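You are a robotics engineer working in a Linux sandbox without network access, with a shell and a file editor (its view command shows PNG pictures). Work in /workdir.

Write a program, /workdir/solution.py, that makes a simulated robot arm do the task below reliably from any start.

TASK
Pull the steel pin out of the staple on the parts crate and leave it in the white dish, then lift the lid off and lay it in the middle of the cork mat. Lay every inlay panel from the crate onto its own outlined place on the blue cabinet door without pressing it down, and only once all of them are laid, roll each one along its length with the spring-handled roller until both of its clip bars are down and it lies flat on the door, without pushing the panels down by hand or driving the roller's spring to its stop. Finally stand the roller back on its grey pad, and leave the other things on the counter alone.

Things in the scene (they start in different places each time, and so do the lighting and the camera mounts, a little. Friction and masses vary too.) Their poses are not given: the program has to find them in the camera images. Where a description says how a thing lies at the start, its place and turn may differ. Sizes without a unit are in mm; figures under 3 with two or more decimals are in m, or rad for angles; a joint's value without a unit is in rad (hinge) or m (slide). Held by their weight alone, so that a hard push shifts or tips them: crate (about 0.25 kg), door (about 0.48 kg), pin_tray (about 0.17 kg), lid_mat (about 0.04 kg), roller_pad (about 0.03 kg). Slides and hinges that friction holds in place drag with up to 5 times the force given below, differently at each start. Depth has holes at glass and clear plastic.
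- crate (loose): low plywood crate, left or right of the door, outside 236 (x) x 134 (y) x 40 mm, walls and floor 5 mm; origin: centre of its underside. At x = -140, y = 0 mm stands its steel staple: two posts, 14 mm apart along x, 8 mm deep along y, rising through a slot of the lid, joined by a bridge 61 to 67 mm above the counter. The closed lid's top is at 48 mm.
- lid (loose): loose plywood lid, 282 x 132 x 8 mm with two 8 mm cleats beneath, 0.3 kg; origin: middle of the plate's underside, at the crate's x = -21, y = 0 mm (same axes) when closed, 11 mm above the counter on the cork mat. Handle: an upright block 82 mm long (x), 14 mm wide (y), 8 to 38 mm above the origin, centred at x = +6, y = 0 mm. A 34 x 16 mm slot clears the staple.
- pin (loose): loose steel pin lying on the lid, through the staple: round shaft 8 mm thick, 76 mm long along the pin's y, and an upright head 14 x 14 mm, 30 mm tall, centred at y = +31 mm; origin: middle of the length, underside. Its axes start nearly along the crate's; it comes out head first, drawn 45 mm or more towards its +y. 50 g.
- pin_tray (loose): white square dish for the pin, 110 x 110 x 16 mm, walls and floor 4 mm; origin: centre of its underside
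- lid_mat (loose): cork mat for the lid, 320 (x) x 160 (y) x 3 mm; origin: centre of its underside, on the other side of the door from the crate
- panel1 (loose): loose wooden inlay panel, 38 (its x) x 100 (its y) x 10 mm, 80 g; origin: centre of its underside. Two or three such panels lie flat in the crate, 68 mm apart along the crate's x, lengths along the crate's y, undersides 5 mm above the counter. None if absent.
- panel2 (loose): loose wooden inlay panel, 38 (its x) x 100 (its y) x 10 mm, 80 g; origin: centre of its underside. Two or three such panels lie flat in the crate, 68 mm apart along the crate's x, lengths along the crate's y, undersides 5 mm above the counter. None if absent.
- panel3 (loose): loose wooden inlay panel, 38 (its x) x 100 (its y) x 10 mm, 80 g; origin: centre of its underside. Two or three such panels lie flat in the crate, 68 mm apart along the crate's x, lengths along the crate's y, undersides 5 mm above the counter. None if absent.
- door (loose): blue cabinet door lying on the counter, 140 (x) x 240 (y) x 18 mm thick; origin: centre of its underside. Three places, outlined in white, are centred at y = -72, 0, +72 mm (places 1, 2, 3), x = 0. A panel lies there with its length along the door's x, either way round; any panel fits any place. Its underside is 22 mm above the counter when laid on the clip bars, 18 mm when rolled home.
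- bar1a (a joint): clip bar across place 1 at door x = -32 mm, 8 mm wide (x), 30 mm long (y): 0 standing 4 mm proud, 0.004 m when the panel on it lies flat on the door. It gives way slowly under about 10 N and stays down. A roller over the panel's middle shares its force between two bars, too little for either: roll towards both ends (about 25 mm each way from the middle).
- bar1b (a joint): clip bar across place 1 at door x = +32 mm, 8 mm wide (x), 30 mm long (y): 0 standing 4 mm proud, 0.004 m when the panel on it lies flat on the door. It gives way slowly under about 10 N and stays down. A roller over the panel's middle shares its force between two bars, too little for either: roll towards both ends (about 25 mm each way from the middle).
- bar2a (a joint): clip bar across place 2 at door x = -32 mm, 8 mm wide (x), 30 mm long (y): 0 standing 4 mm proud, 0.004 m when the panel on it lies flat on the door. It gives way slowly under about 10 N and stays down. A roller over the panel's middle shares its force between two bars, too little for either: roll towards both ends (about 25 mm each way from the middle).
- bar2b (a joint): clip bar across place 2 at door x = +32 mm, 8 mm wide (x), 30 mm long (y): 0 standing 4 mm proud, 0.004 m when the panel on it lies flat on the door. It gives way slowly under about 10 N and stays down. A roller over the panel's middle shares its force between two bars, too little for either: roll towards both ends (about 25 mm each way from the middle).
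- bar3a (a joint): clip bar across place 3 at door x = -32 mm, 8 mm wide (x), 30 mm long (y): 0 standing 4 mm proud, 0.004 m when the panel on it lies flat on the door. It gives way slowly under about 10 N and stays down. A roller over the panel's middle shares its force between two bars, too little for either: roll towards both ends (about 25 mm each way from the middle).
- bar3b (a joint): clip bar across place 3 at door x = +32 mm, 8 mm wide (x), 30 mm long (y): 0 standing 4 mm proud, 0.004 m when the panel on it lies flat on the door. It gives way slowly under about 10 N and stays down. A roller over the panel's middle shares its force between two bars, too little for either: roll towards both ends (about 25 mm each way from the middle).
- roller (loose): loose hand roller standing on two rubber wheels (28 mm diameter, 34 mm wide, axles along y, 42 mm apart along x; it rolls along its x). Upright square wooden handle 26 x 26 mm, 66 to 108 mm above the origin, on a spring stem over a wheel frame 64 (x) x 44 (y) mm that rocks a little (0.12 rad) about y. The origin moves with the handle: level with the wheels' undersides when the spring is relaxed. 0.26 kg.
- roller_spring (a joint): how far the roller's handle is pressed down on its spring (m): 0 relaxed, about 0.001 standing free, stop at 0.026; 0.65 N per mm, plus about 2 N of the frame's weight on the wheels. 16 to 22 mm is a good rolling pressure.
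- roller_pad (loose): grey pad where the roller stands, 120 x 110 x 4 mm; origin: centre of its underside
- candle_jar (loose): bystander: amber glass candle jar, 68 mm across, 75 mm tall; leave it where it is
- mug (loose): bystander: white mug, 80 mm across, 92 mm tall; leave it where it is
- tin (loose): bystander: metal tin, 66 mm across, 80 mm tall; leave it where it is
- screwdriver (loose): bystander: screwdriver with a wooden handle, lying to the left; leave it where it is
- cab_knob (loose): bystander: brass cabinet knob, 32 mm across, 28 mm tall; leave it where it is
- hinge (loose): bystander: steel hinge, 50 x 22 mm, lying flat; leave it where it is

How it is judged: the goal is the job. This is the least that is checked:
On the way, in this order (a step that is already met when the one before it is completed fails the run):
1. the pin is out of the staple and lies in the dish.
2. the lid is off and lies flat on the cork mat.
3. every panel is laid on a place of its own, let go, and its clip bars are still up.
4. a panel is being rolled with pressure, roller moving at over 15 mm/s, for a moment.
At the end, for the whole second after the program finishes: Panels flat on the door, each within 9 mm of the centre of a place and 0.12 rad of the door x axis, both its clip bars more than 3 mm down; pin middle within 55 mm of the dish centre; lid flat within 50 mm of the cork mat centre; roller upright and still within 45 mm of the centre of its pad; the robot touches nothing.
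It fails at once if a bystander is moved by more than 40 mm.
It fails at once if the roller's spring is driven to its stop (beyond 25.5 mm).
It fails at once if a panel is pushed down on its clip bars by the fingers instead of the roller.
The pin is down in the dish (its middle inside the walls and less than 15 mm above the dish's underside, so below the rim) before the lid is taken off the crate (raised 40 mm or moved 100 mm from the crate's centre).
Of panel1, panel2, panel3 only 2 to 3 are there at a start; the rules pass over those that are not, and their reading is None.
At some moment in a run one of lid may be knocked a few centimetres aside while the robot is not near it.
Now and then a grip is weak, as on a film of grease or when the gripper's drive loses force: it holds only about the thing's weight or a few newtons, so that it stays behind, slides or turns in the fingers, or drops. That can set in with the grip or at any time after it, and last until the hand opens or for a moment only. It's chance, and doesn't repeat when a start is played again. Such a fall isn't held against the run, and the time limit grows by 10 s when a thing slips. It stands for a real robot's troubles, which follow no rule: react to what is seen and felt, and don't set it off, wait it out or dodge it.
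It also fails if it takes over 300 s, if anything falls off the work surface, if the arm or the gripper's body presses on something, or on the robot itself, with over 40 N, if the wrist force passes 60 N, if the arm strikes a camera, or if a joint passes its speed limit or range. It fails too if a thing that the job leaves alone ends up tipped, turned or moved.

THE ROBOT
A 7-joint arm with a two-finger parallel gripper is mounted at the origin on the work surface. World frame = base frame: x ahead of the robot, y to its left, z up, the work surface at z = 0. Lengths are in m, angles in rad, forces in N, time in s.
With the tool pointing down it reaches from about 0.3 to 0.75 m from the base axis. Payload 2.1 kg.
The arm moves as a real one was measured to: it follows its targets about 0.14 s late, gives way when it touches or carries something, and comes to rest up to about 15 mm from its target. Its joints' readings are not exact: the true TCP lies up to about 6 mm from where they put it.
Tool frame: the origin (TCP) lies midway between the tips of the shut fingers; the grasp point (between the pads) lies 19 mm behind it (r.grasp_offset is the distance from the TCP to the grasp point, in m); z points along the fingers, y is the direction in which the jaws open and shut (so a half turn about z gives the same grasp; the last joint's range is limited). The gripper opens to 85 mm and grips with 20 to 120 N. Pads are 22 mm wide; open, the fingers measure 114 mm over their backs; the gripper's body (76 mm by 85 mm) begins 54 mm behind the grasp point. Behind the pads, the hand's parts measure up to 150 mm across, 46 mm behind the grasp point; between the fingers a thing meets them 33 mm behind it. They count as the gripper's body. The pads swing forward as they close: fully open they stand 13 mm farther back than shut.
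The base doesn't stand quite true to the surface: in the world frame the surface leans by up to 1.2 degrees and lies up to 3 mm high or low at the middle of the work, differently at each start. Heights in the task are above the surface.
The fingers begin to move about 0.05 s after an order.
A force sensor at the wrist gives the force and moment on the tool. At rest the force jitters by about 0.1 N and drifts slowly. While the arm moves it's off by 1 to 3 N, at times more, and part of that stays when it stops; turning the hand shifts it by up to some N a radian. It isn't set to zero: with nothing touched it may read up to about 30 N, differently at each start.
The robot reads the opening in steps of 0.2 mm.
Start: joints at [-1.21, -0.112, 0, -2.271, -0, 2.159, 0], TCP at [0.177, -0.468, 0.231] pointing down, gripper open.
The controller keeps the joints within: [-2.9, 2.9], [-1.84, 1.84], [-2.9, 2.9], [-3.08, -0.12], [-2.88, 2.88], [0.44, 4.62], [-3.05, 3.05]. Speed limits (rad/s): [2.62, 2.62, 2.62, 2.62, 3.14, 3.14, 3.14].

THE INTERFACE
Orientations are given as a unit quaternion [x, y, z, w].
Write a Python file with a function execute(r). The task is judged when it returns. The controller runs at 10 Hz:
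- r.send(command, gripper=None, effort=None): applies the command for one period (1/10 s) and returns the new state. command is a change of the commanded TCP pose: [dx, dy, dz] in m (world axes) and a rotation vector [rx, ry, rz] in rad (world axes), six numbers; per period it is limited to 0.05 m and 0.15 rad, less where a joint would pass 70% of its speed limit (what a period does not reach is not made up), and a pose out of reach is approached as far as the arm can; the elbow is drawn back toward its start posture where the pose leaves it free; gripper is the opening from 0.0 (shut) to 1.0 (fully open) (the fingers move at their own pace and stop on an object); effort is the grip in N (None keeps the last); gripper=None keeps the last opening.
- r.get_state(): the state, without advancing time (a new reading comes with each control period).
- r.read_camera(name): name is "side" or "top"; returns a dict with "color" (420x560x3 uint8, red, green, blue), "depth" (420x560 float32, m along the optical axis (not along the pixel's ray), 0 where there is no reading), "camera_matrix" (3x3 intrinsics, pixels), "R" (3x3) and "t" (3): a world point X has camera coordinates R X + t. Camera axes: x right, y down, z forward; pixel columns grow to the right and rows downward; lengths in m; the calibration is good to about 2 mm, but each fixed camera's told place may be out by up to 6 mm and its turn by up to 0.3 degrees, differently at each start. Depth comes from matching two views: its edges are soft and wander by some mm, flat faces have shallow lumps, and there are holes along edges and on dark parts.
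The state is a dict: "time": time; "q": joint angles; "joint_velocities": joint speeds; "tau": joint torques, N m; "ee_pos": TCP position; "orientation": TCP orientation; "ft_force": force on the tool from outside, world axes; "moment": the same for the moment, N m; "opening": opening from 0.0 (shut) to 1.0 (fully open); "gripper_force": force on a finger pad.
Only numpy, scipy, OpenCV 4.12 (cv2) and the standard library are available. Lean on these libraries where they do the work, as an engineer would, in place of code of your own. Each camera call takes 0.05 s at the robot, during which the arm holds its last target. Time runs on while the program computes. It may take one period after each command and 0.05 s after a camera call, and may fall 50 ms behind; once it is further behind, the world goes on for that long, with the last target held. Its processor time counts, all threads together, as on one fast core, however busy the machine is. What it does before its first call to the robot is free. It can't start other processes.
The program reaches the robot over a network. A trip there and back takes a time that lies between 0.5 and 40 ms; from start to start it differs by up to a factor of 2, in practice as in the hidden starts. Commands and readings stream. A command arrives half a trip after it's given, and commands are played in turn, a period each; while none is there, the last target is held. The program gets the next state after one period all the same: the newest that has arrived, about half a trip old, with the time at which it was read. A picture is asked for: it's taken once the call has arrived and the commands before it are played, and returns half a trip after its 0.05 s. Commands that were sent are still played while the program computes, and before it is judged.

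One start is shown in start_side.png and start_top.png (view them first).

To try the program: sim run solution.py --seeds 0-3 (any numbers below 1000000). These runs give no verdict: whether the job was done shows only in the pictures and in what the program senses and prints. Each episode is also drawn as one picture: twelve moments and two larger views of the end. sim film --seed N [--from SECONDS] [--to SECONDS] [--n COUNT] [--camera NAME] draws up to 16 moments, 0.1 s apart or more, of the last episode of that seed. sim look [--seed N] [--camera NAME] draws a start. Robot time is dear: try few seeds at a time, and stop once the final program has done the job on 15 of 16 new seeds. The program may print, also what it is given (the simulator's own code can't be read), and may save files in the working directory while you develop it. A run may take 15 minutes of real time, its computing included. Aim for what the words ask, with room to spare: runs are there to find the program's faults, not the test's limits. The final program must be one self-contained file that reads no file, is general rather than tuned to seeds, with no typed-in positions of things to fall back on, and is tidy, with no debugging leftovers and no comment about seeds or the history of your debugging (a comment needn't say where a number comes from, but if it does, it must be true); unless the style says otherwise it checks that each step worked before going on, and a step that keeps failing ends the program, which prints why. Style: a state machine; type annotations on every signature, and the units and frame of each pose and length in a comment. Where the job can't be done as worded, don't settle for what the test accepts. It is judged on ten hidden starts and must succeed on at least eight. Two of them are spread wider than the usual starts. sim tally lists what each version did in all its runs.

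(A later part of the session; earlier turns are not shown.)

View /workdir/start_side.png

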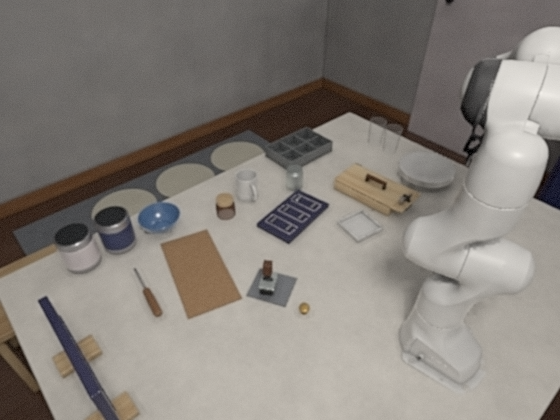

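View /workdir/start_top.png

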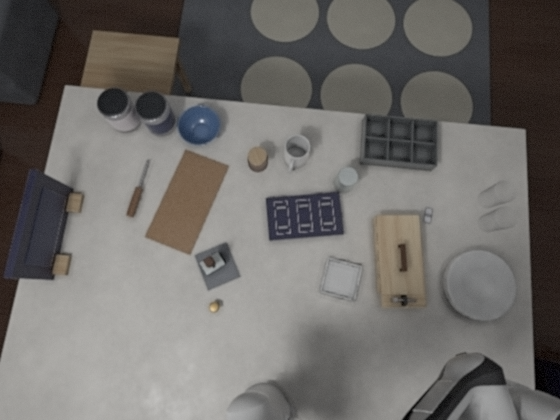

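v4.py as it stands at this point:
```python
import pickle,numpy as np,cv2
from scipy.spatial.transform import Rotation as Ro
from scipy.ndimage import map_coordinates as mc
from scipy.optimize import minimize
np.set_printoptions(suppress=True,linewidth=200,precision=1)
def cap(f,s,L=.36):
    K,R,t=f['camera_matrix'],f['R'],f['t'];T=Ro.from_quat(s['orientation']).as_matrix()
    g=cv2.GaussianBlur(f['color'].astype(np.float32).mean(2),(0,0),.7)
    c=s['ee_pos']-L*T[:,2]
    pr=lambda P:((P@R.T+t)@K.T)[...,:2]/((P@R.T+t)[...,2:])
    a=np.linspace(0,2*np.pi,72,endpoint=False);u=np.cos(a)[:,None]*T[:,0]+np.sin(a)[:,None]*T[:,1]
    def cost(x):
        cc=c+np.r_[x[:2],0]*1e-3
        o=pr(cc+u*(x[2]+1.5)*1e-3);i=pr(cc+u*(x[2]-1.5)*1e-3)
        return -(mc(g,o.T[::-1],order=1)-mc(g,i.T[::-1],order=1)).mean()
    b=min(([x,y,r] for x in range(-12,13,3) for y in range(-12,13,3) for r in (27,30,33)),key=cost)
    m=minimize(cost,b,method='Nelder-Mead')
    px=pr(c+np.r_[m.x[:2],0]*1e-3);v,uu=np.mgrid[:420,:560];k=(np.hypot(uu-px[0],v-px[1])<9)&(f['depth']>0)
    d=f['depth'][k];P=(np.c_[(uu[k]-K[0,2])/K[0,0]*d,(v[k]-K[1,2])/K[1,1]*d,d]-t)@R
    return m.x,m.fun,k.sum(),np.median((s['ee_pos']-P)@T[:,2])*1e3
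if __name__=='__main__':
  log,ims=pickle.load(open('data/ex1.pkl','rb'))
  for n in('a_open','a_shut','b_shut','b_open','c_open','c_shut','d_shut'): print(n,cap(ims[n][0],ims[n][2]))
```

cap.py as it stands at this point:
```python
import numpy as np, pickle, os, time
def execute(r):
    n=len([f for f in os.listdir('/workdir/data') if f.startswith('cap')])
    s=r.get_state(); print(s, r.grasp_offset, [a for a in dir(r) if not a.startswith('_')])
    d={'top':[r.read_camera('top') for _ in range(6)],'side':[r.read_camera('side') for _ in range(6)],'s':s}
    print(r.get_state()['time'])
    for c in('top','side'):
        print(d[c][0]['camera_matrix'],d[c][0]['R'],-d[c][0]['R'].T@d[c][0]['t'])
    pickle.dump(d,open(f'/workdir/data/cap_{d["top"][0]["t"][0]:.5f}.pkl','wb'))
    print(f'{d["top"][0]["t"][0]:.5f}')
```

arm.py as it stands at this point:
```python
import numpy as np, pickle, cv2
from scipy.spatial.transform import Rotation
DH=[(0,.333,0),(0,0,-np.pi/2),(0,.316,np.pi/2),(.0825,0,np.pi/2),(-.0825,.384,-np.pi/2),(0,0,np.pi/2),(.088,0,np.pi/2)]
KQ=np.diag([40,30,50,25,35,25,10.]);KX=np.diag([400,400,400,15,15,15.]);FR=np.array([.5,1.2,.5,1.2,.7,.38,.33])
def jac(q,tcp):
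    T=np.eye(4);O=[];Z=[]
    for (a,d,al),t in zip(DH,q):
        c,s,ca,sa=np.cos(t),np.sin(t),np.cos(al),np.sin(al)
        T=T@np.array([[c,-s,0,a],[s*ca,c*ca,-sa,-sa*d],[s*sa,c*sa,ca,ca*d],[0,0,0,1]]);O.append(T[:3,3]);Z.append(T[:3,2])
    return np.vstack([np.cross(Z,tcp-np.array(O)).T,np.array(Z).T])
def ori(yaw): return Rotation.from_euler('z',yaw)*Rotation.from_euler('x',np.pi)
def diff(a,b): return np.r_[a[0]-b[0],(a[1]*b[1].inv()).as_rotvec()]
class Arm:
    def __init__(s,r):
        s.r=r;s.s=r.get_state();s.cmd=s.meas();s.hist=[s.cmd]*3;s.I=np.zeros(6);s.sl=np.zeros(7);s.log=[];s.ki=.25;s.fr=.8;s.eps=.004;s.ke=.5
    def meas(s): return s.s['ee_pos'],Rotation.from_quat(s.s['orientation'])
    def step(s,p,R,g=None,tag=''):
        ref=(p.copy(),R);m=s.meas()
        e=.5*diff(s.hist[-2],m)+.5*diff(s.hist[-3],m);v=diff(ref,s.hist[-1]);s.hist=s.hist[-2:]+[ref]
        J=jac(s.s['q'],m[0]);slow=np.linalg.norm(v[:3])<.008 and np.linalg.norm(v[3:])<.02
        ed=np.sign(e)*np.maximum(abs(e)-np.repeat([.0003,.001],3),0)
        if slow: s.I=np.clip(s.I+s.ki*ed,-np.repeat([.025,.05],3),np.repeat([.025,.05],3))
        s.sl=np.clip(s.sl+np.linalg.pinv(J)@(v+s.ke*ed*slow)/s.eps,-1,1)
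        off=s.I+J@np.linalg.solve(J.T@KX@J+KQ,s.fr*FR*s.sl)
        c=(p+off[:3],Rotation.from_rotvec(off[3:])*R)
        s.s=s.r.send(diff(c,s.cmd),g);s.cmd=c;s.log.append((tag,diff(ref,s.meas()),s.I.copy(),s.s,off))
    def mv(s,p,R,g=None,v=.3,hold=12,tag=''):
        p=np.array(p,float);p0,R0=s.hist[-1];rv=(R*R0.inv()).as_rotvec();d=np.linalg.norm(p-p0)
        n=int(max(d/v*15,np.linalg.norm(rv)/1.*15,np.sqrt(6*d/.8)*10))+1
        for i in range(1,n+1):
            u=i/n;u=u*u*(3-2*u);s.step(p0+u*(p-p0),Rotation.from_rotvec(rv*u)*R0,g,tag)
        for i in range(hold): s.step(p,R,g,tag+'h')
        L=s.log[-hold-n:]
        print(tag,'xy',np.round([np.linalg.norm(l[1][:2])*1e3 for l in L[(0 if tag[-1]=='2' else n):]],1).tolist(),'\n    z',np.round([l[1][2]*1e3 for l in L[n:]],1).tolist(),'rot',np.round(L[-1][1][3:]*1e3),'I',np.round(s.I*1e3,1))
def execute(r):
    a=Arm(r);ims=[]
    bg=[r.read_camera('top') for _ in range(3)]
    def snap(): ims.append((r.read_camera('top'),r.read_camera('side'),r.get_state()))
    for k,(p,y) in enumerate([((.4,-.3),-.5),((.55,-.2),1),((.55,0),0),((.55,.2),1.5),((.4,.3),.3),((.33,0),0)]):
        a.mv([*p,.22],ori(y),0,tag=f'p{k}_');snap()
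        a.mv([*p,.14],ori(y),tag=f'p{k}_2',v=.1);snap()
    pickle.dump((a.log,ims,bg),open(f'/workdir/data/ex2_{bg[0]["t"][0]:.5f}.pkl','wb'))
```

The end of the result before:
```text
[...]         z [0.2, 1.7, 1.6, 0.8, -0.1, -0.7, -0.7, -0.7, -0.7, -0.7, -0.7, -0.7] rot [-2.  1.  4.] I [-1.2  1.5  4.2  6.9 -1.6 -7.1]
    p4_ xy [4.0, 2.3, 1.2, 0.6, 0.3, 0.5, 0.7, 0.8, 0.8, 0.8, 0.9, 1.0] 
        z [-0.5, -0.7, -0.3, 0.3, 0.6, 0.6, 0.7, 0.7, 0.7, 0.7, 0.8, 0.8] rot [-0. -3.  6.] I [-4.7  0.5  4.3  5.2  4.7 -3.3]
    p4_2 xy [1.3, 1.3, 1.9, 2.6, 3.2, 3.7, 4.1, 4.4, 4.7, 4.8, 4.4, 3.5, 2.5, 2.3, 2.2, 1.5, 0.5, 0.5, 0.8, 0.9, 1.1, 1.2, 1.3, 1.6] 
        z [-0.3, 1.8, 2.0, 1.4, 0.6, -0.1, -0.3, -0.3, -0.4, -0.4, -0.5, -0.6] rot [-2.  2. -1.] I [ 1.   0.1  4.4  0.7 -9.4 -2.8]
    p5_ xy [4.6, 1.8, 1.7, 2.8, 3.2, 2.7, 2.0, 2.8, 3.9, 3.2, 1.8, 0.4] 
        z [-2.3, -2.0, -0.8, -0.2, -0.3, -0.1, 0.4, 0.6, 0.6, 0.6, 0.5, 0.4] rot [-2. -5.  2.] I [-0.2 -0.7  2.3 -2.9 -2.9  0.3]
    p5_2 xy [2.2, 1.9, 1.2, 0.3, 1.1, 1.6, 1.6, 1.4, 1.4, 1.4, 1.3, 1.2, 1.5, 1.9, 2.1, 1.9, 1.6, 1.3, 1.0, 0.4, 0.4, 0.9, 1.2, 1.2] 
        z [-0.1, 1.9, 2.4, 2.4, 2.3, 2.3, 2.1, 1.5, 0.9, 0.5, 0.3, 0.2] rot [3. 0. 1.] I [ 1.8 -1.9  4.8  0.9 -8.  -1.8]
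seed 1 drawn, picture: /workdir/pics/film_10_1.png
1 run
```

```bash
cd /workdir; cat > v5.py <<'E'
import pickle,numpy as np,glob
from v4 import cap
np.set_printoptions(suppress=True,linewidth=200,precision=1)
log,ims,bg=pickle.load(open(glob.glob('data/ex2_*')[0],'rb'))
for t,e,I,s,off in log:
    if t[:2] in('p1','p2'): print(t,e*1e3,'off',off*1e3,'qd',s['joint_velocities']*1e2,round(s['q'][2],3))
for a,b,s in ims: print(s['ee_pos']*1e3,cap(a,s,.355))
E
python3 v5.py
```

```text
p1_ [-0.3  1.7  0.8  2.4  3.2  8.5] off [ -4.6  -0.2   5.6 -20.7  -6.8   8.2] qd [ 1.1 -0.1 -0.6 -0.4  0.1  0.  -0.1] 0.071
p1_ [ 1.8  2.8  2.1  2.5  3.  30.4] off [ -2.3  -1.2   6.7 -14.6   0.7   9.7] qd [ 2.7  0.1 -0.4  0.  -1.   0.1 -3.2] 0.071
p1_ [ 4.3  3.8  4.1  2.8  3.  54.4] off [-0.3 -2.5  7.5 -9.8  6.6  9.9] qd [  5.5  -0.1  -0.1   0.9  -0.1  -0.4 -15.9] 0.071
p1_ [ 6.9  4.7  5.5  1.8  1.7 76.5] off [-0.1 -2.6  7.2 -9.6  6.9  9.9] qd [  8.3  -0.1   0.1   7.6   0.   -9.6 -27.3] 0.071
p1_ [ 8.8  6.1  5.8  1.3  1.  96.6] off [ 0.1 -2.8  6.7 -9.4  7.7 10.1] qd [ 10.3  -0.1   0.   10.6  -0.  -10.8 -37.4] 0.071
p1_ [ 10.5   7.7   5.9   1.4   1.  114.5] off [ 0.5 -3.1  5.9 -8.9  8.9 10.3] qd [ 11.8  -0.    0.6  11.9   0.2 -12.2 -46.4] 0.071
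p1_ [ 12.3   8.9   6.    1.4   1.1 130. ] off [ 1.1 -3.5  4.6 -7.6 10.5 10.3] qd [ 11.    0.1   3.9  13.1  -0.2 -13.3 -53.5] 0.073
p1_ [ 14.    9.4   6.1   1.3   1.  142.9] off [ 2.  -4.   2.8 -5.8 12.7 10.3] qd [ 11.    0.1   6.1  14.6  -0.3 -14.9 -60. ] 0.078
p1_ [ 15.5   9.5   5.9   1.2   0.7 153.1] off [ 2.5 -4.3  1.8 -4.8 14.2 10.3] qd [ 11.2   0.8   7.3  16.4  -0.6 -16.2 -65.2] 0.085
p1_ [ 16.6   9.6   5.8   1.1   0.5 160.9] off [ 2.6 -4.3  1.8 -5.1 14.2 10.2] qd [ 11.5   3.9   8.1  19.8  -0.7 -16.2 -69.5] 0.092
p1_ [ 17.1   9.7   6.1   0.9   0.3 166.2] off [ 2.6 -4.2  1.9 -5.4 14.2 10.2] qd [ 11.5   6.1   8.2  21.9  -1.2 -16.2 -73. ] 0.1
p1_ [ 17.4   9.7   6.4   0.7   0.  169.1] off [ 2.6 -4.1  1.9 -5.7 14.2 10.2] qd [ 11.6   7.4   8.2  23.7  -1.3 -16.7 -75. ] 0.109
p1_ [ 17.4   9.6   6.6   0.6  -0.2 169.5] off [ 2.7 -4.1  1.9 -6.1 14.1 10.2] qd [ 11.7   8.3   8.   24.8  -1.7 -17.1 -76.2] 0.117
p1_ [ 17.2   9.4   6.6   0.5  -0.3 167.5] off [ 2.7 -4.   2.  -6.4 14.1 10.2] qd [ 11.6   8.8   7.6  25.7  -1.9 -17.2 -75.9] 0.125
p1_ [ 16.8   9.    6.4   0.6  -0.4 163. ] off [ 2.7 -3.9  2.  -6.7 14.  10.1] qd [ 11.2   9.3   7.1  26.   -2.1 -17.  -74.5] 0.132
p1_ [ 16.1   8.5   6.    0.6  -0.4 156.1] off [ 2.7 -3.9  2.1 -7.1 14.  10.1] qd [ 11.1   9.8   6.4  26.   -2.3 -16.5 -72. ] 0.139
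p1_ [ 15.2   7.8   5.5   0.7  -0.4 146.7] off [ 2.7 -3.8  2.1 -7.4 13.9 10.1] qd [ 10.8  10.1   5.8  25.6  -2.3 -15.9 -68.3] 0.145
p1_ [ 14.    7.    5.    0.8  -0.5 134.9] off [ 2.7 -3.8  2.1 -7.7 13.8 10. ] qd [ 10.2  10.3   4.5  24.7  -2.3 -14.8 -63.4] 0.15
p1_ [ 12.5   6.1   4.3   0.9  -0.6 120.6] off [ 2.8 -3.7  2.2 -8.  13.7 10. ] qd [  9.6  10.1   3.5  23.1  -2.3 -13.4 -57.2] 0.154
p1_ [ 10.7   5.    3.5   0.9  -0.7 103.9] off [ 2.8 -3.7  2.2 -8.3 13.6 10. ] qd [  9.2   9.4   2.3  20.9  -1.8 -11.7 -49.9] 0.157
p1_ [ 8.6  3.9  2.7  0.8 -0.8 84.8] off [ 2.8 -3.6  2.2 -8.6 13.5  9.9] qd [  8.5   8.3   0.7  18.   -1.5  -9.9 -41.2] 0.159
p1_ [ 6.2  2.6  1.7  0.8 -1.  63.2] off [ 2.8 -3.6  2.2 -8.8 13.4  9.9] qd [  7.    7.1   0.1  14.3  -1.   -7.6 -31.3] 0.159
p1_ [ 3.4  1.   0.7  0.6 -1.  38.7] off [ 3.2 -3.6  2.2 -9.  13.3 14.8] qd [  4.9   5.3   0.1  10.1  -0.6  -4.9 -21.4] 0.159
p1_h [ 0.9 -0.5 -0.1  0.4 -1.  17.4] off [ 3.4 -3.6  2.2 -9.  13.2 19.1] qd [  2.9   3.8  -0.    6.2  -0.3  -2.4 -13. ] 0.159
p1_h [-0.4 -1.2 -0.2  0.  -1.   5.5] off [ 3.4 -3.8  2.2 -9.  13.1 22. ] qd [ 2.3  2.3 -1.2  2.7  0.1 -0.6 -7.6] 0.158
p1_h [-0.9 -1.2 -0.   0.1 -1.3 -1. ] off [ 3.4 -4.1  2.2 -8.8 13.  23. ] qd [ 3.5  1.  -4.   1.  -0.1  0.1 -5.1] 0.156
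p1_h [-0.8 -0.6  0.2  0.5 -1.7 -4.2] off [ 2.6 -4.3  2.3 -9.1 11.4 22.6] qd [ 3.9  0.2 -5.2 -0.   0.  -0.2 -3. ] 0.151
p1_h [-0.5  0.2  0.3  1.2 -2.1 -5.2] off [  1.5  -3.9   2.4 -10.3   8.7  19.2] qd [ 4.3  0.1 -5.2 -0.  -0.1 -0.1 -0.8] 0.146
p1_h [-0.3  0.8  0.3  1.9 -2.5 -4.4] off [  0.8  -3.5   2.5 -11.3   6.1  13.7] qd [ 4.5  0.  -5.1 -0.   0.   0.1 -0.1] 0.14
p1_h [-0.2  1.1  0.4  2.6 -2.9 -4. ] off [  0.2  -2.8   2.7 -11.1   3.    9. ] qd [ 4.6  0.  -4.9  0.  -0.  -0.   0. ] 0.135
p1_h [-0.1  1.2  0.5  3.2 -3.2 -3.9] off [-0.7 -2.   2.9 -9.8 -1.1  4.8] qd [ 4.4  0.1 -4.6  0.1  0.1  0.   0.1] 0.131
p1_h [-0.   1.4  0.5  3.8 -3.5 -3.7] off [-1.7 -1.1  3.2 -7.4 -6.   1. ] qd [ 4.  -0.1 -4.3 -0.   0.  -0.   0. ] 0.126
p1_h [ 0.1  1.7  0.5  4.4 -3.7 -3.3] off [ -2.9  -0.1   3.6  -4.1 -11.6  -2.4] qd [ 3.3  0.1 -4.   0.1  0.   0.3  0.1] 0.122
p1_h [-0.1  2.2  0.5  5.4 -2.7 -2.6] off [ -3.6   0.6   4.3  -3.  -15.6  -3.8] qd [ 2.7 -0.  -3.9 -0.  -0.   2.2  0.2] 0.118
p1_h [-0.5  2.8  0.4  6.6 -0.8 -2. ] off [ -4.    1.3   5.   -2.6 -17.3  -4.1] qd [ 2.9 -0.1 -3.5 -0.6 -0.   2.5 -0. ] 0.115
p1_2 [-0.8  2.9 -0.7  7.9  0.6 -2.2] off [ -3.5   1.8   4.4  -1.2 -17.8  -4.3] qd [ 1.4  0.  -1.2 -0.7 -0.1  1.4 -0. ] 0.109
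p1_2 [-0.9  2.6 -4.5  7.8  1.4 -2.1] off [ -2.2   1.9   2.4   2.6 -14.9  -4. ] qd [ 2.6 -0.  -2.4 -3.   1.5  3.8 -0.2] 0.108
p1_2 [-0.4  2.  -9.2  6.8  1.9 -1.5] off [ -0.6   1.8  -0.2   6.8 -11.   -4. ] qd [ 3.1  0.1 -3.  -7.5  1.9  7.3 -0.1] 0.105
p1_2 [  0.7   1.2 -13.6   5.7   1.7  -1. ] off [-0.6  1.8 -0.2  3.4 -9.8 -5.2] qd [  3.4   2.1  -3.3 -10.4  -0.1  12.7  -0.1] 0.102
p1_2 [  1.4   0.6 -16.7   5.7   2.   -1.5] off [-0.6  1.7 -0.3 -0.5 -8.4 -6.5] qd [  4.1   6.7  -3.5 -11.4   0.1  18.7  -0. ] 0.098
p1_2 [  1.5   0.  -18.    5.2   2.3  -2.3] off [-0.7  1.6 -0.3 -4.1 -7.2 -5.5] qd [  4.4  10.7  -3.8 -11.5  -0.1  22.2   0.2] 0.095
p1_2 [  1.4  -0.7 -17.8   4.4   2.3  -3.3] off [-0.8  1.4 -0.3 -7.6 -6.  -4. ] qd [  4.6  13.5  -3.7 -10.8  -0.   23.6  -0.1] 0.091
p1_2 [  1.2  -1.3 -16.4   3.3   2.   -4.3] off [ -0.9   1.3  -0.3 -11.   -5.   -2.4] qd [ 4.5 14.6 -3.8 -9.6 -0.  23.5  0.1] 0.087
p1_2 [  1.1  -1.9 -14.3   2.3   1.6  -5.1] off [ -0.9   1.3  -0.3 -11.3  -5.   -2.2] qd [ 4.3 14.2 -3.7 -8.3  0.1 21.8 -0.1] 0.083
p1_2 [  1.   -2.3 -11.4   1.5   1.2  -5.6] off [ -0.9   0.8  -0.5 -10.8  -5.   -3.4] qd [ 3.5 12.9 -3.4 -6.5  0.1 18.7 -0.1] 0.08
p1_2 [ 1.  -2.2 -7.9  0.9  0.7 -5.4] off [ -0.8   0.   -0.6 -10.5  -5.2  -4.7] qd [ 2.5 11.1 -3.5 -4.2 -0.  14.8  0. ] 0.076
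p1_2 [ 1.  -1.7 -3.4  0.5  0.  -4.3] off [ 0.1 -1.  -0.4 -9.7 -4.1 -6. ] qd [ 1.8  8.7 -3.4 -1.2 -0.1  8.6  0.1] 0.073
p1_2h [ 1.2 -0.8  0.2  0.2 -1.4 -2.9] off [ 1.6 -1.9  0.  -8.3 -1.4 -7. ] qd [ 1.5  4.6 -3.1 -0.   0.1  2.8  0. ] 0.07
p1_2h [ 1.7 -0.1  1.6  0.  -3.3 -1.6] off [ 2.9 -2.4  0.5 -6.9  1.3 -7.6] qd [ 1.4  0.8 -2.6  0.1  0.1  0.1  0.1] 0.067
p1_2h [ 1.8  0.4  1.6  0.6 -3.4 -0.9] off [ 4.3 -2.8  1.2 -5.   2.7 -8.2] qd [ 1.9  0.1 -2.1  0.6 -0.1 -0.   0. ] 0.064
p1_2h [ 1.3  0.8  1.1  1.5 -2.4 -0.8] off [ 5.2 -2.8  1.7 -3.6  3.1 -8.7] qd [ 1.9  0.  -1.7  2.1  0.1  0.  -0. ] 0.062
p1_2h [ 0.3  1.1  0.1  2.7 -0.4 -1. ] off [ 5.4 -2.5  2.  -2.4  2.9 -9.1] qd [ 1.9 -0.  -1.7  2.2  0.   0.1  0.1] 0.061
p1_2h [-0.6  1.4 -0.7  3.6  1.2 -1.2] off [ 5.2 -2.1  2.1 -0.1  2.1 -9.5] qd [ 1.6  0.  -1.3  1.1 -0.2  0.1  0. ] 0.059
p1_2h [-0.9  1.5 -0.9  4.1  1.6 -1.3] off [ 4.6 -1.4  2.1  3.3  0.1 -9.7] qd [ 1.  -0.  -1.  -0.1  0.1 -0.1  0.1] 0.058
p1_2h [-0.8  1.6 -0.9  4.3  1.5 -1.1] off [ 3.7 -0.7  2.   7.2 -2.3 -9.9] qd [ 0.4 -0.  -0.8  0.  -0.2  0.  -0.1] 0.057
p1_2h [-0.7  1.8 -0.9  4.1  1.6 -0.3] off [  2.8   0.    1.9  11.4  -4.8 -10. ] qd [-0.  -0.1 -0.6  0.1  2.1  0.  -0.1] 0.057
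p1_2h [-0.8  1.7 -0.9  1.9  2.3  2.5] off [ 1.9  0.8  1.9 12.7 -6.2 -9.3] qd [-0.1 -0.  -0.2 -0.1  3.3 -0.   0.1] 0.056
p1_2h [-0.8  1.5 -0.9  0.1  3.   4.6] off [ 1.   1.6  1.8 12.2 -7.1 -9. ] qd [ 0.2 -0.2 -0.4  0.1  1.9 -0.1  0.1] 0.056
p1_2h [-0.9  1.2 -0.9 -0.6  3.2  5.1] off [ 0.2  2.2  1.6 10.8 -6.9 -6.2] qd [ 1.2 -0.1 -0.8  0.1  0.2 -0.1  0. ] 0.055
p2_ [-1.3  2.4  0.  -0.2  3.1 -8.1] off [ -2.6   4.    4.1   6.5  -8.6 -11.2] qd [ 1.5  0.1 -0.8  0.  -0.  -0.2 -0. ] 0.054
p2_ [ -1.6   7.8   2.6  -0.3   2.9 -37.9] off [ -4.1   4.7   6.6   7.3  -8.3 -11.6] qd [ 4.4 -0.3 -1.6 -0.4  1.3  0.  12.7] 0.052
p2_ [ -2.6  14.4   6.4  -0.9   3.3 -67.7] off [ -4.1   4.7   6.6   8.4  -8.7 -12.1] qd [ 8.9 -2.7 -0.4 -1.8  1.5 -0.  36.9] 0.051
p2_ [ -4.1  20.3   9.8  -1.1   4.6 -93.8] off [ -4.1   4.7   6.6   8.4  -8.7 -12.1] qd [15.1 -8.5  0.  -4.8  1.1 -3.2 60.5] 0.051
p2_ [  -5.3   24.5   12.2   -1.     4.5 -116.1] off [ -4.2   4.7   6.5   8.5  -8.7 -12.1] qd [ 21.3 -14.7   0.1  -7.5   0.3  -7.4  81.5] 0.051
p2_ [  -6.2   27.3   13.4   -0.3    4.1 -134.1] off [ -4.2   4.6   6.5   8.6  -8.7 -12.1] qd [ 26.1 -19.4   0.2  -9.1   0.2 -10.4  98.2] 0.051
p2_ [  -6.7   29.    13.6    0.6    3.9 -147.3] off [ -4.3   4.5   6.5   8.6  -8.8 -12. ] qd [ 28.7 -22.3   0.7  -9.7   0.2 -12.2 110.6] 0.051
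p2_ [  -6.9   29.7   13.4    1.3    4.  -155.8] off [ -4.5   4.4   6.4   8.7  -8.8 -11.9] qd [ 27.5 -23.    4.4  -9.    0.1 -13.5 119.1] 0.054
p2_ [  -6.8   29.4   12.8    1.7    4.3 -159.5] off [ -4.6   4.3   6.3   8.   -8.7 -11.6] qd [ 26.2 -22.3   7.   -7.7  -0.1 -14.1 123.9] 0.06
p2_ [  -6.5   28.1   12.     2.     4.7 -158.5] off [ -4.7   4.1   6.3   7.   -8.6 -11.1] qd [ 25.2 -20.5   8.7  -5.6  -0.3 -14.8 124.4] 0.068
p2_ [  -6.1   26.1   11.1    2.3    5.1 -152.7] off [ -4.8   3.9   6.2   5.9  -8.5 -10.5] qd [ 23.7 -18.2   9.3  -2.9  -0.  -14.8 121.2] 0.077
p2_ [  -5.6   23.2    9.9    2.7    5.5 -142. ] off [ -4.9   3.7   6.1   4.9  -8.5 -10.1] qd [ 21.9 -15.1   9.   -0.4  -0.1 -14.1 113.7] 0.086
p2_ [  -5.    19.6    8.5    3.2    6.  -126.5] off [-4.1  3.4  6.3  4.4 -7.1 -9.7] qd [ 19.5 -12.7   8.1  -0.1  -0.  -12.4 102. ] 0.095
p2_ [  -4.    15.3    7.1    3.7    5.9 -106.1] off [-2.6  3.1  6.8  4.2 -4.7 -9.5] qd [ 16.8 -10.4   6.5   0.    0.  -11.   86.3] 0.102
p2_ [ -2.7  10.3   5.6   4.1   5.1 -80.8] off [-1.2  3.   7.3  4.2 -2.3 -9.3] qd [13.8 -7.5  3.9 -0.  -0.1 -8.5 66.6] 0.107
p2_ [ -1.7   4.6   3.6   4.4   3.9 -50.1] off [ -2.2   3.    7.5   9.2  -2.  -16.9] qd [10.  -4.3  0.9  1.6  0.1 -6.6 44.4] 0.11
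p2_h [ -1.1   0.5   1.8   3.8   3.3 -22.6] off [ -2.6   2.8   7.7  11.7  -1.3 -23.2] qd [ 3.6 -2.2 -0.   0.3  2.3 -3.2 22.9] 0.11
p2_h [-0.7 -0.5  1.2  1.6  2.5 -7.3] off [ -2.5   2.6   8.1  12.6  -0.2 -27.3] qd [ 0.  -0.6 -0.7  0.1  2.5 -1.5  8.7] 0.11
p2_h [-0.4 -0.1  1.2 -0.1  1.3  1.4] off [ -2.1   2.5   8.5  12.9   1.  -29. ] qd [-0.1 -0.1 -1.9  0.6  1.6 -1.8  3.7] 0.108
p2_h [-0.2  0.8  1.  -1.   0.2  6.2] off [ -1.8   2.5   8.9  13.1   1.7 -28.2] qd [-0.1 -0.1 -1.9  1.3  1.  -2.4  0.8] 0.106
p2_h [-0.3  1.6  0.4 -1.5 -0.4  8.4] off [ -1.5   2.4   9.2  14.2   2.1 -21.8] qd [ 1.2 -0.  -2.2  1.9  0.4 -2.2 -0. ] 0.104
p2_h [-0.4  1.9 -0.2 -1.6 -0.7  9.2] off [ -1.5   2.7   9.2  14.2   2.2 -14.1] qd [ 2.6 -0.  -2.7  1.4  0.  -1.6 -0.1] 0.102
p2_h [-0.6  1.6 -0.6 -1.5 -0.7  8.7] off [-1.7  2.8  9.2 14.2  1.8 -6.3] qd [ 3.5  0.1 -2.6  0.8 -0.  -0.5 -0.1] 0.099
p2_h [-0.7  0.9 -0.7 -1.4 -0.6  7.4] off [-2.2  3.   8.8 13.8  0.5 -1.6] qd [ 3.6  0.  -2.4  0.1  0.  -0.1 -0.1] 0.097
p2_h [-0.7  0.2 -0.7 -1.3 -0.6  6.1] off [-2.8  3.1  8.4 13.  -1.1  0.2] qd [ 3.6 -0.  -2.3  0.  -0.1 -0.   0.2] 0.095
p2_h [-0.7 -0.3 -0.7 -1.2 -0.7  5.1] off [-3.4  3.1  8.  12.5 -2.7  1.5] qd [ 3.2 -0.  -2.6 -0.  -0.  -0.1  0.1] 0.092
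p2_h [-0.7 -0.6 -0.6 -1.1 -0.7  4.5] off [-3.9  3.1  7.6 12.2 -4.3  2.6] qd [ 2.9 -0.1 -2.6 -0.2 -0.  -0.   0. ] 0.09
p2_h [-0.7 -0.7 -0.6 -0.9 -0.7  4.4] off [-4.5  2.9  7.2 12.1 -5.9  3.4] qd [ 2.7 -0.  -2.5  0.1  0.1 -0.   0.1] 0.087
p2_2 [-0.7 -0.5 -2.2 -0.7 -0.7  4.6] off [ -5.1   2.8   4.8  11.6 -12.2   4.3] qd [ 0.9  0.  -0.9 -0.1  0.1  0.   0.1] 0.083
p2_2 [-0.4 -0.5 -6.1 -0.7 -1.   4.7] off [-2.9  2.6  1.4 11.5 -7.6  5.6] qd [ 1.7  0.  -1.8 -3.5 -0.1  3.5 -0.1] 0.081
p2_2 [  0.3  -0.5 -10.5  -0.6  -0.6   4.7] off [-2.   2.5 -0.1 10.2 -5.   7.2] qd [ 2.2  0.1 -2.3 -8.6  0.   9.4 -0.2] 0.079
p2_2 [  1.4  -0.5 -14.4  -0.6   0.    4.4] off [-2.   2.5 -0.1  7.7 -5.   6.5] qd [  2.5   3.9  -2.2 -10.8   0.   15.2  -0. ] 0.077
p2_2 [  2.   -0.9 -17.   -1.    0.6   3.9] off [-2.   2.5 -0.2  4.8 -5.1  5.7] qd [  2.5   8.6  -2.2 -11.4   0.   20.3  -0.1] 0.075
p2_2 [  2.2  -1.4 -18.   -1.7   0.8   3.2] off [-2.   2.4 -0.2  1.8 -5.2  4.9] qd [  2.9  12.3  -2.2 -11.4  -0.   23.5   0.2] 0.073
p2_2 [  2.2  -1.9 -17.8  -2.6   0.5   2.4] off [-2.1  2.4 -0.1 -1.2 -5.3  4.1] qd [  2.9  14.6  -2.2 -10.6  -0.   24.5  -0. ] 0.071
p2_2 [  2.2  -2.5 -16.5  -3.5  -0.1   1.7] off [-2.1  2.4 -0.1 -2.8 -5.4  2.8] qd [ 2.9 15.4 -2.4 -9.5 -0.  24.4  0.1] 0.068
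p2_2 [  2.3  -2.9 -14.5  -4.4  -0.8   1.2] off [-2.2  2.5 -0.1 -2.9 -5.6  1.2] qd [ 2.8 15.3 -2.4 -8.3 -0.  22.8  0. ] 0.066
p2_2 [  2.3  -3.2 -11.8  -5.1  -1.4   1.1] off [-1.8  1.6 -0.4 -3.5 -5.7  0.4] qd [ 2.3 13.8 -2.4 -6.6 -0.  19.9  0.1] 0.064
p2_2 [ 2.2 -3.  -8.2 -5.6 -1.9  1.7] off [-1.4  0.6 -0.6 -4.4 -5.9 -0.7] qd [ 1.8 12.2 -2.7 -4.2  0.  15.8 -0. ] 0.061
p2_2 [ 2.  -2.3 -3.7 -5.9 -2.6  3.1] off [ 0.3 -0.3 -0.4 -5.3 -4.3 -1.5] qd [ 1.2  9.7 -2.7 -0.9 -0.1  9.2  0.1] 0.058
p2_2h [ 1.7 -1.4  0.  -5.9 -4.   4.7] off [ 2.2 -0.9 -0.1 -6.4 -2.4 -1.8] qd [ 1.2  5.5 -2.7  0.  -0.   3.7 -0.1] 0.056
p2_2h [ 1.8 -0.7  1.7 -5.7 -5.5  6.1] off [ 3.3 -1.2  0.2 -7.8 -2.  -1.6] qd [ 1.2  1.2 -2.2 -0.   0.   0.2  0.2] 0.053
p2_2h [ 1.8 -0.3  1.8 -5.4 -5.7  6.7] off [ 4.  -1.2  1.  -9.3 -2.7 -0.7] qd [ 1.6 -0.1 -1.9  0.1 -0.  -0.2  0. ] 0.051
p2_2h [ 1.6 -0.4  1.6 -5.1 -5.2  6.4] off [  4.6  -1.    1.9 -10.6  -3.7   0.6] qd [ 1.9 -0.1 -1.5  0.8 -0.2 -0.1  0.1] 0.049
p2_2h [ 1.  -0.7  1.1 -4.5 -4.   5.2] off [  5.1  -1.    2.8 -11.7  -4.8   2.1] qd [ 2.2  0.  -1.3  1.6 -0.8 -0.1 -0. ] 0.048
p2_2h [ 0.2 -1.   0.4 -3.6 -2.4  3.7] off [  5.   -1.2   3.4 -12.6  -6.3   3.5] qd [ 1.8  0.  -1.3  1.5 -1.   0.   0.1] 0.047
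p2_2h [-0.4 -1.1 -0.1 -2.7 -1.2  2.5] off [  4.2  -1.4   3.7 -13.2  -8.    4.8] qd [ 1.7  0.1 -1.5  0.5 -0.8  0.   0.1] 0.045
p2_2h [-0.4 -1.  -0.1 -1.9 -1.1  1.9] off [  4.   -1.7   3.8 -13.5  -8.4   6. ] qd [ 1.3  0.  -1.2 -0.  -0.5 -0.   0. ] 0.044
p2_2h [-0.5 -0.7 -0.1 -1.3 -0.9  1.8] off [  3.7  -2.    3.9 -13.5  -9.    7.2] qd [ 1.  -0.1 -1.4  0.1 -0.3  0.4 -0. ] 0.043
p2_2h [-0.5 -0.4 -0.2 -0.9 -0.7  2.1] off [  3.3  -2.2   4.1 -13.3  -9.6   8.7] qd [ 0.7  0.  -1.3 -0.1 -0.2  0.4  0. ] 0.041
p2_2h [-0.7 -0.1 -0.2 -0.7 -0.3  2.4] off [  2.8  -2.3   4.2 -13.  -10.4  10.3] qd [ 0.9 -0.1 -1.2 -0.1 -0.   0.5  0. ] 0.04
p2_2h [-0.8  0.1 -0.2 -0.5  0.2  2.7] off [  2.1  -2.4   4.5 -12.7 -11.6  12.3] qd [ 0.8 -0.  -0.9  0.   0.   0.6  0.1] 0.039
[ 400.4 -300.   220.4] (array([-5.5, 11.3, 31.6]), np.float64(-49.895355224609375), np.int64(252), np.float64(353.62920874449725))
[ 401.2 -301.5  140. ] (array([-5.9, 10.7, 31.8]), np.float64(-46.465240478515625), np.int64(255), np.float64(354.530484445109))
[ 550.8 -203.   219.3] (array([-7.6,  8.8, 31.4]), np.float64(-45.83008575439453), np.int64(257), np.float64(354.0050583854997))
[ 551.2 -200.6  140.9] (array([-7.9,  9.1, 31.5]), np.float64(-49.17304229736328), np.int64(252), np.float64(355.1075500146784))
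[550.7   0.6 220.6] (array([-7.7,  6. , 31.8]), np.float64(-59.99617385864258), np.int64(255), np.float64(355.7928715833874))
[551.   -0.2 140.3] (array([-7.5,  6.5, 31.9]), np.float64(-58.26020050048828), np.int64(255), np.float64(355.1256375465322))
[552.7 197.4 219.2] (array([-7.2,  3.6, 31.4]), np.float64(-55.54849624633789), np.int64(254), np.float64(356.04670535729))
[551.  200.2 140.3] (array([-6.6,  4.1, 31.6]), np.float64(-57.13507843017578), np.int64(248), np.float64(356.88017559404784))
[398.8 299.9 219.2] (array([-5.2,  1.7, 31.9]), np.float64(-60.55140686035156), np.int64(252), np.float64(357.2010555337303))
[401.9 301.1 140.7] (array([-5.8,  2.7, 31.9]), np.float64(-53.201995849609375), np.int64(252), np.float64(356.32793027484246))
[329.6   1.9 220.1] (array([-4.8,  3.3, 33.1]), np.float64(-63.9840087890625), np.int64(255), np.float64(354.06453770825203))
[331.3  -0.5 140. ] (array([-5.7,  6.6, 33. ]), np.float64(-57.01010513305664), np.int64(249), np.float64(354.4248755680694))
```

```bash
cd /workdir; cat > v6.py <<'E'
import pickle,numpy as np,glob,cv2
from v4 import *
log,ims,bg=pickle.load(open(glob.glob('data/ex2_*')[0],'rb'))
T=[]
for f,b,s in ims:
    K,R,t=f['camera_matrix'],f['R'],f['t'];M=Ro.from_quat(s['orientation']).as_matrix()
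    x,_,_,_=cap(f,s,.355);c=s['ee_pos']-.355*M[:,2]+np.r_[x[:2],0]*1e-3
    pr=lambda P:((P@R.T+t)@K.T)[...,:2]/((P@R.T+t)[...,2:])
    u,v=pr(c);im=cv2.warpAffine(f['color'][...,::-1].copy(),np.array([[7,0,200-7*u],[0,7,200-7*v]]),(400,400),flags=cv2.INTER_CUBIC)
    for a in np.linspace(0,6.28,30):
        p=(pr(c+x[2]*1e-3*(np.cos(a)*M[:,0]+np.sin(a)*M[:,1]))-[u,v])*7+200;cv2.circle(im,tuple(p.round().astype(int)),1,(0,0,255),-1)
    T.append(im)
cv2.imwrite('a.png',np.vstack([np.hstack(T[i:i+4]) for i in(0,4,8)]))
E
python3 v6.py
```

View /workdir/a.png

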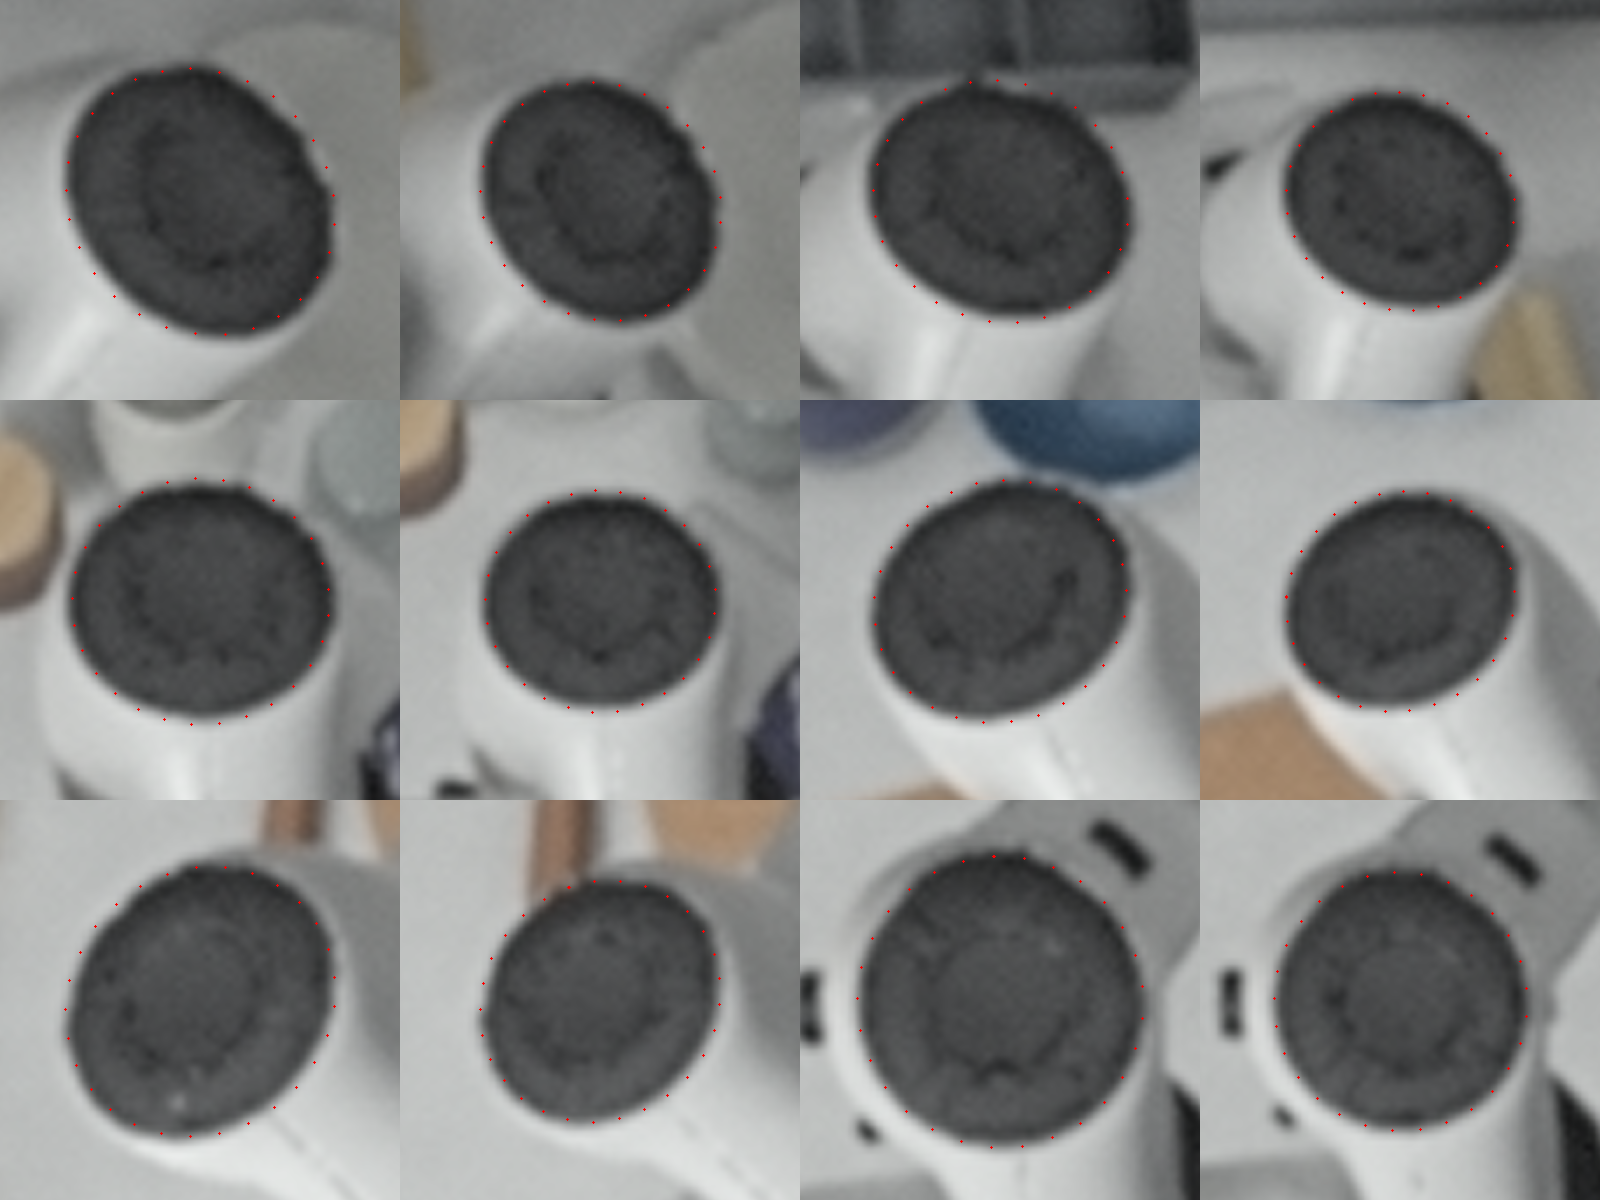

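```bash
cd /workdir; python3 - <<'E'
s=open('arm.py').read()
s=s[:s.index('def execute')].replace("np.repeat([.0003,.001],3)","np.repeat([.0005,.004],3)").replace("        print(tag","        if hold>5: print(tag")
s+='''
def execute(r):
    a=Arm(r);ims=[]
    bg=[r.read_camera('top') for _ in range(3)]
    P=[(.3,-.3,.16,0,0),(.4,-.3,.2,.3,0),(.55,-.25,.16,0,0),(.45,-.15,.3,0,.3),(.45,-.15,.16,-.3,-.2),(.6,0,.16,0,0),(.55,0,.16,0,-.35),(.35,0,.35,0,0),(.33,0,.16,0,.2),(.4,0.1,.16,.35,0),(.4,0,.16,-.35,0),(.45,.15,.3,0,-.2),(.55,.25,.16,0,0),(.4,.3,.2,-.3,0),(.3,.3,.16,0,0),(.4,0,.16,0,0)]
    for x,y,z,rx,ry in P:
        a.mv([x,y,z],Rotation.from_rotvec([rx,ry,0])*ori(np.arctan2(y,x)),0,hold=1,tag='x_',v=.4)
        for i in range(6): a.s=r.send(np.zeros(6))
        s0=a.s;f=r.read_camera('top');a.s=r.send(np.zeros(6));ims.append((f,s0,a.s))
    pickle.dump((a.log,ims,bg),open(f'/workdir/data/ex3_{bg[0]["t"][0]:.5f}.pkl','wb'))
'''
open('ex3.py','w').write(s)
E
sim run ex3.py --seeds 2-3
cat > capfit.py <<'E'
import pickle,numpy as np,glob,cv2
from scipy.spatial.transform import Rotation as Ro
from scipy.ndimage import map_coordinates as mc
from scipy.optimize import least_squares
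from v4 import cap
from arm import DH
np.set_printoptions(suppress=True,linewidth=200,precision=2)
def fk(q):
    T=np.eye(4)
    for (a,d,al),t in zip(DH,np.r_[q[:6],0]):
        c,s,ca,sa=np.cos(t),np.sin(t),np.cos(al),np.sin(al)
        T=T@np.array([[c,-s,0,a],[s*ca,c*ca,-sa,-sa*d],[s*sa,c*sa,ca,ca*d],[0,0,0,1]])
    return T
D=[]
for fn in glob.glob('data/ex3_*'):
    _,ims,bg=pickle.load(open(fn,'rb'));O=[]
    for f,s0,s in ims:
        K,R,t=f['camera_matrix'],f['R'],f['t'];M=Ro.from_quat(s['orientation']).as_matrix()
        x,fun,_,Ld=cap(f,s,.35);c=s['ee_pos']-.35*M[:,2]+np.r_[x[:2],0]*1e-3
        pr=lambda P:((P@R.T+t)@K.T)[...,:2]/((P@R.T+t)[...,2:])
        a=np.linspace(0,2*np.pi,48,endpoint=False);u=np.cos(a)[:,None]*M[:,0]+np.sin(a)[:,None]*M[:,1]
        rr=np.arange(24,41,.25)*1e-3;px=pr(c+u[:,None]*rr[None,:,None])
        g=cv2.GaussianBlur(f['color'].astype(np.float32).mean(2),(0,0),.7)
        G=np.gradient(mc(g,[px[...,1],px[...,0]],order=3),axis=1);k=G.argmax(1);ok=G.max(1)>2.5
        e=px[np.arange(48),k][ok];cp=pr(c);v,uu=np.mgrid[:420,:560];m=(np.hypot(uu-cp[0],v-cp[1])<5)&(f['depth']>0)
        O.append((f,(s['q']+s0['q'])/2,np.c_[e,np.ones(len(e))]@np.linalg.inv(K).T,np.linalg.inv(K)@np.r_[cp,1]*np.median(f['depth'][m])))
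        print(x,ok.sum(),Ld,np.linalg.norm(s0['ee_pos']-s['ee_pos'])*1e3)
    D.append(O)
def res(p,show=False):
    cx,cy,L,r,ty,tx,Ld=p[:7];out=[]
    for i,O in enumerate(D):
        z=p[7+12*i:19+12*i];out.append(z/np.r_[[3]*3,[2.5]*3,[3]*6]*1)
        for f,q,ray,P in O:
            T=fk(q+z[6:]*1e-3);R=Ro.from_rotvec(z[3:6]*1e-3).as_matrix()@f['R'].T;C=-f['R'].T@f['t']+z[:3]*1e-3
            c=T[:3,3]+T[:3,:3]@np.array([cx,cy,-L])*1e-3;n=T[:3,:3]@np.array([ty,tx,1])
            d=ray@R.T;X=C+d*((c-C)@n/(d@n))[:,None];e=np.linalg.norm(X-c,axis=1)*1e3-r
            ed=((R@P+C-T[:3,3])@-T[:3,2])*1e3-Ld
            out+= [e/1.2,[ed/1.2]]
            if show: print(round(np.median(abs(e)),2),round(ed,1),end=' | ')
    return np.concatenate(out)
m=least_squares(res,np.r_[0,0,68,32,0,0,75,np.zeros(12*len(D))],loss='soft_l1',f_scale=.7)
res(m.x,True);print();print(m.x[:7]*[1,1,1,1,100,100,1],m.x[7:].reshape(-1,12));print(np.sqrt(np.diag(np.linalg.inv(m.jac.T@m.jac)))[:19])
E
python3 capfit.py
```

```text
seed 2: ran (34.38 s)
  peaks (forces smoothed over 0.04 s; joint_speed as a share of its limit): {'wrist_N': 1.4, 'joint_speed': 0.46}
seed 3: ran (34.33 s)
  peaks (forces smoothed over 0.04 s; joint_speed as a share of its limit): {'wrist_N': 1.39, 'joint_speed': 0.46}
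seed 2 drawn, picture: /workdir/pics/film_12_2.png
seed 3 drawn, picture: /workdir/pics/film_12_3.png
2 run
[ 0.   -2.39 32.23] 48 359.7659680392701 0.43812038083575056
[-6.72 -6.98 26.12] 48 361.4485636936898 0.015959264461552665
[-0.   -3.51 31.79] 39 360.1325798009927 0.16439817686383534
[ 5.17 -4.26 33.14] 28 356.8113689077213 0.056311378331801894
[-1.48 -1.26 33.81] 48 358.1733922819044 0.0010824796188412045
[ 0.   -2.26 31.68] 48 358.10564027697114 0.17103421136647223
[-1.51 -2.62 34.25] 48 360.4036370817117 0.08065948965606441
[ 0.   -2.38 33.56] 48 357.67928779455093 0.21038496688781474
[-1.15 -3.13 31.91] 43 359.65999744511646 0.1676032607287447
[-1.29 -4.01 32.55] 48 360.2669893049555 0.0009230009414374836
[-0.    0.   32.53] 48 356.2697099325725 1.2161271030414427
[ 0.   -2.74 33.34] 48 358.152775756714 0.2553019068909314
[ 0.   -2.21 31.31] 46 359.05278460761997 0.059806890628289644
[ 3.23  2.54 34.03] 25 354.8339538321202 0.348701419292462
[-0.   -3.33 32.46] 48 358.0062788138805 0.17453729815174687
[-1.11 -2.77 32.83] 48 359.0982322750851 0.7366691896977945
[ 2.52  0.57 32.66] 48 358.48945594634114 0.43839040064881346
[-2.62 -3.15 26.37] 48 359.6451611429546 0.014549025187686465
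[ 4.37 -0.92 31.97] 43 358.9126747663732 0.16880436930543546
[ 7.83 -1.56 32.43] 31 358.21454339927527 0.05870566109264685
[ 2.33  1.28 33.87] 48 358.8934634410878 0.0019315039991447819
[ 4.64  0.   31.94] 45 359.51856513940305 0.17244869998278847
[ 2.67  0.   34.45] 48 357.4274837997616 0.0835338666819702
[ 3.47 -0.32 33.77] 48 357.5234340103894 0.21095077771838186
[ 3.38 -0.   32.4 ] 48 358.4217722864141 0.16752937554200606
[ 3.22 -0.96 32.74] 48 358.1772638028665 0.0015045635350868023
[ 2.44  1.94 32.16] 42 359.40237918587513 1.2477391597921064
[ 3.56 -0.   33.58] 48 357.3609518873986 0.2584114886994294
[ 4.63  1.17 31.8 ] 48 358.92401416432233 0.06261254637369197
[ 6.33  4.79 33.03] 25 357.97947357563345 0.3481708853569367
[ 3.89  0.   32.64] 47 359.60923783349995 0.18095206692583168
[ 3.2   0.   33.31] 48 357.72490567782035 0.7368698113087722
Traceback (most recent call last):
  File "/workdir/capfit.py", line 41, in <module>
    m=least_squares(res,np.r_[0,0,68,32,0,0,75,np.zeros(12*len(D))],loss='soft_l1',f_scale=.7)
  File "/workdir/capfit.py", line 34, in res
    T=fk(q+z[6:]*1e-3);R=Ro.from_rotvec(z[3:6]*1e-3).as_matrix()@f['R'].T;C=-f['R'].T@f['t']+z[:3]*1e-3
         ~^~~~~~~~~~~
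ValueError: operands could not be broadcast together with shapes (7,) (6,)
```

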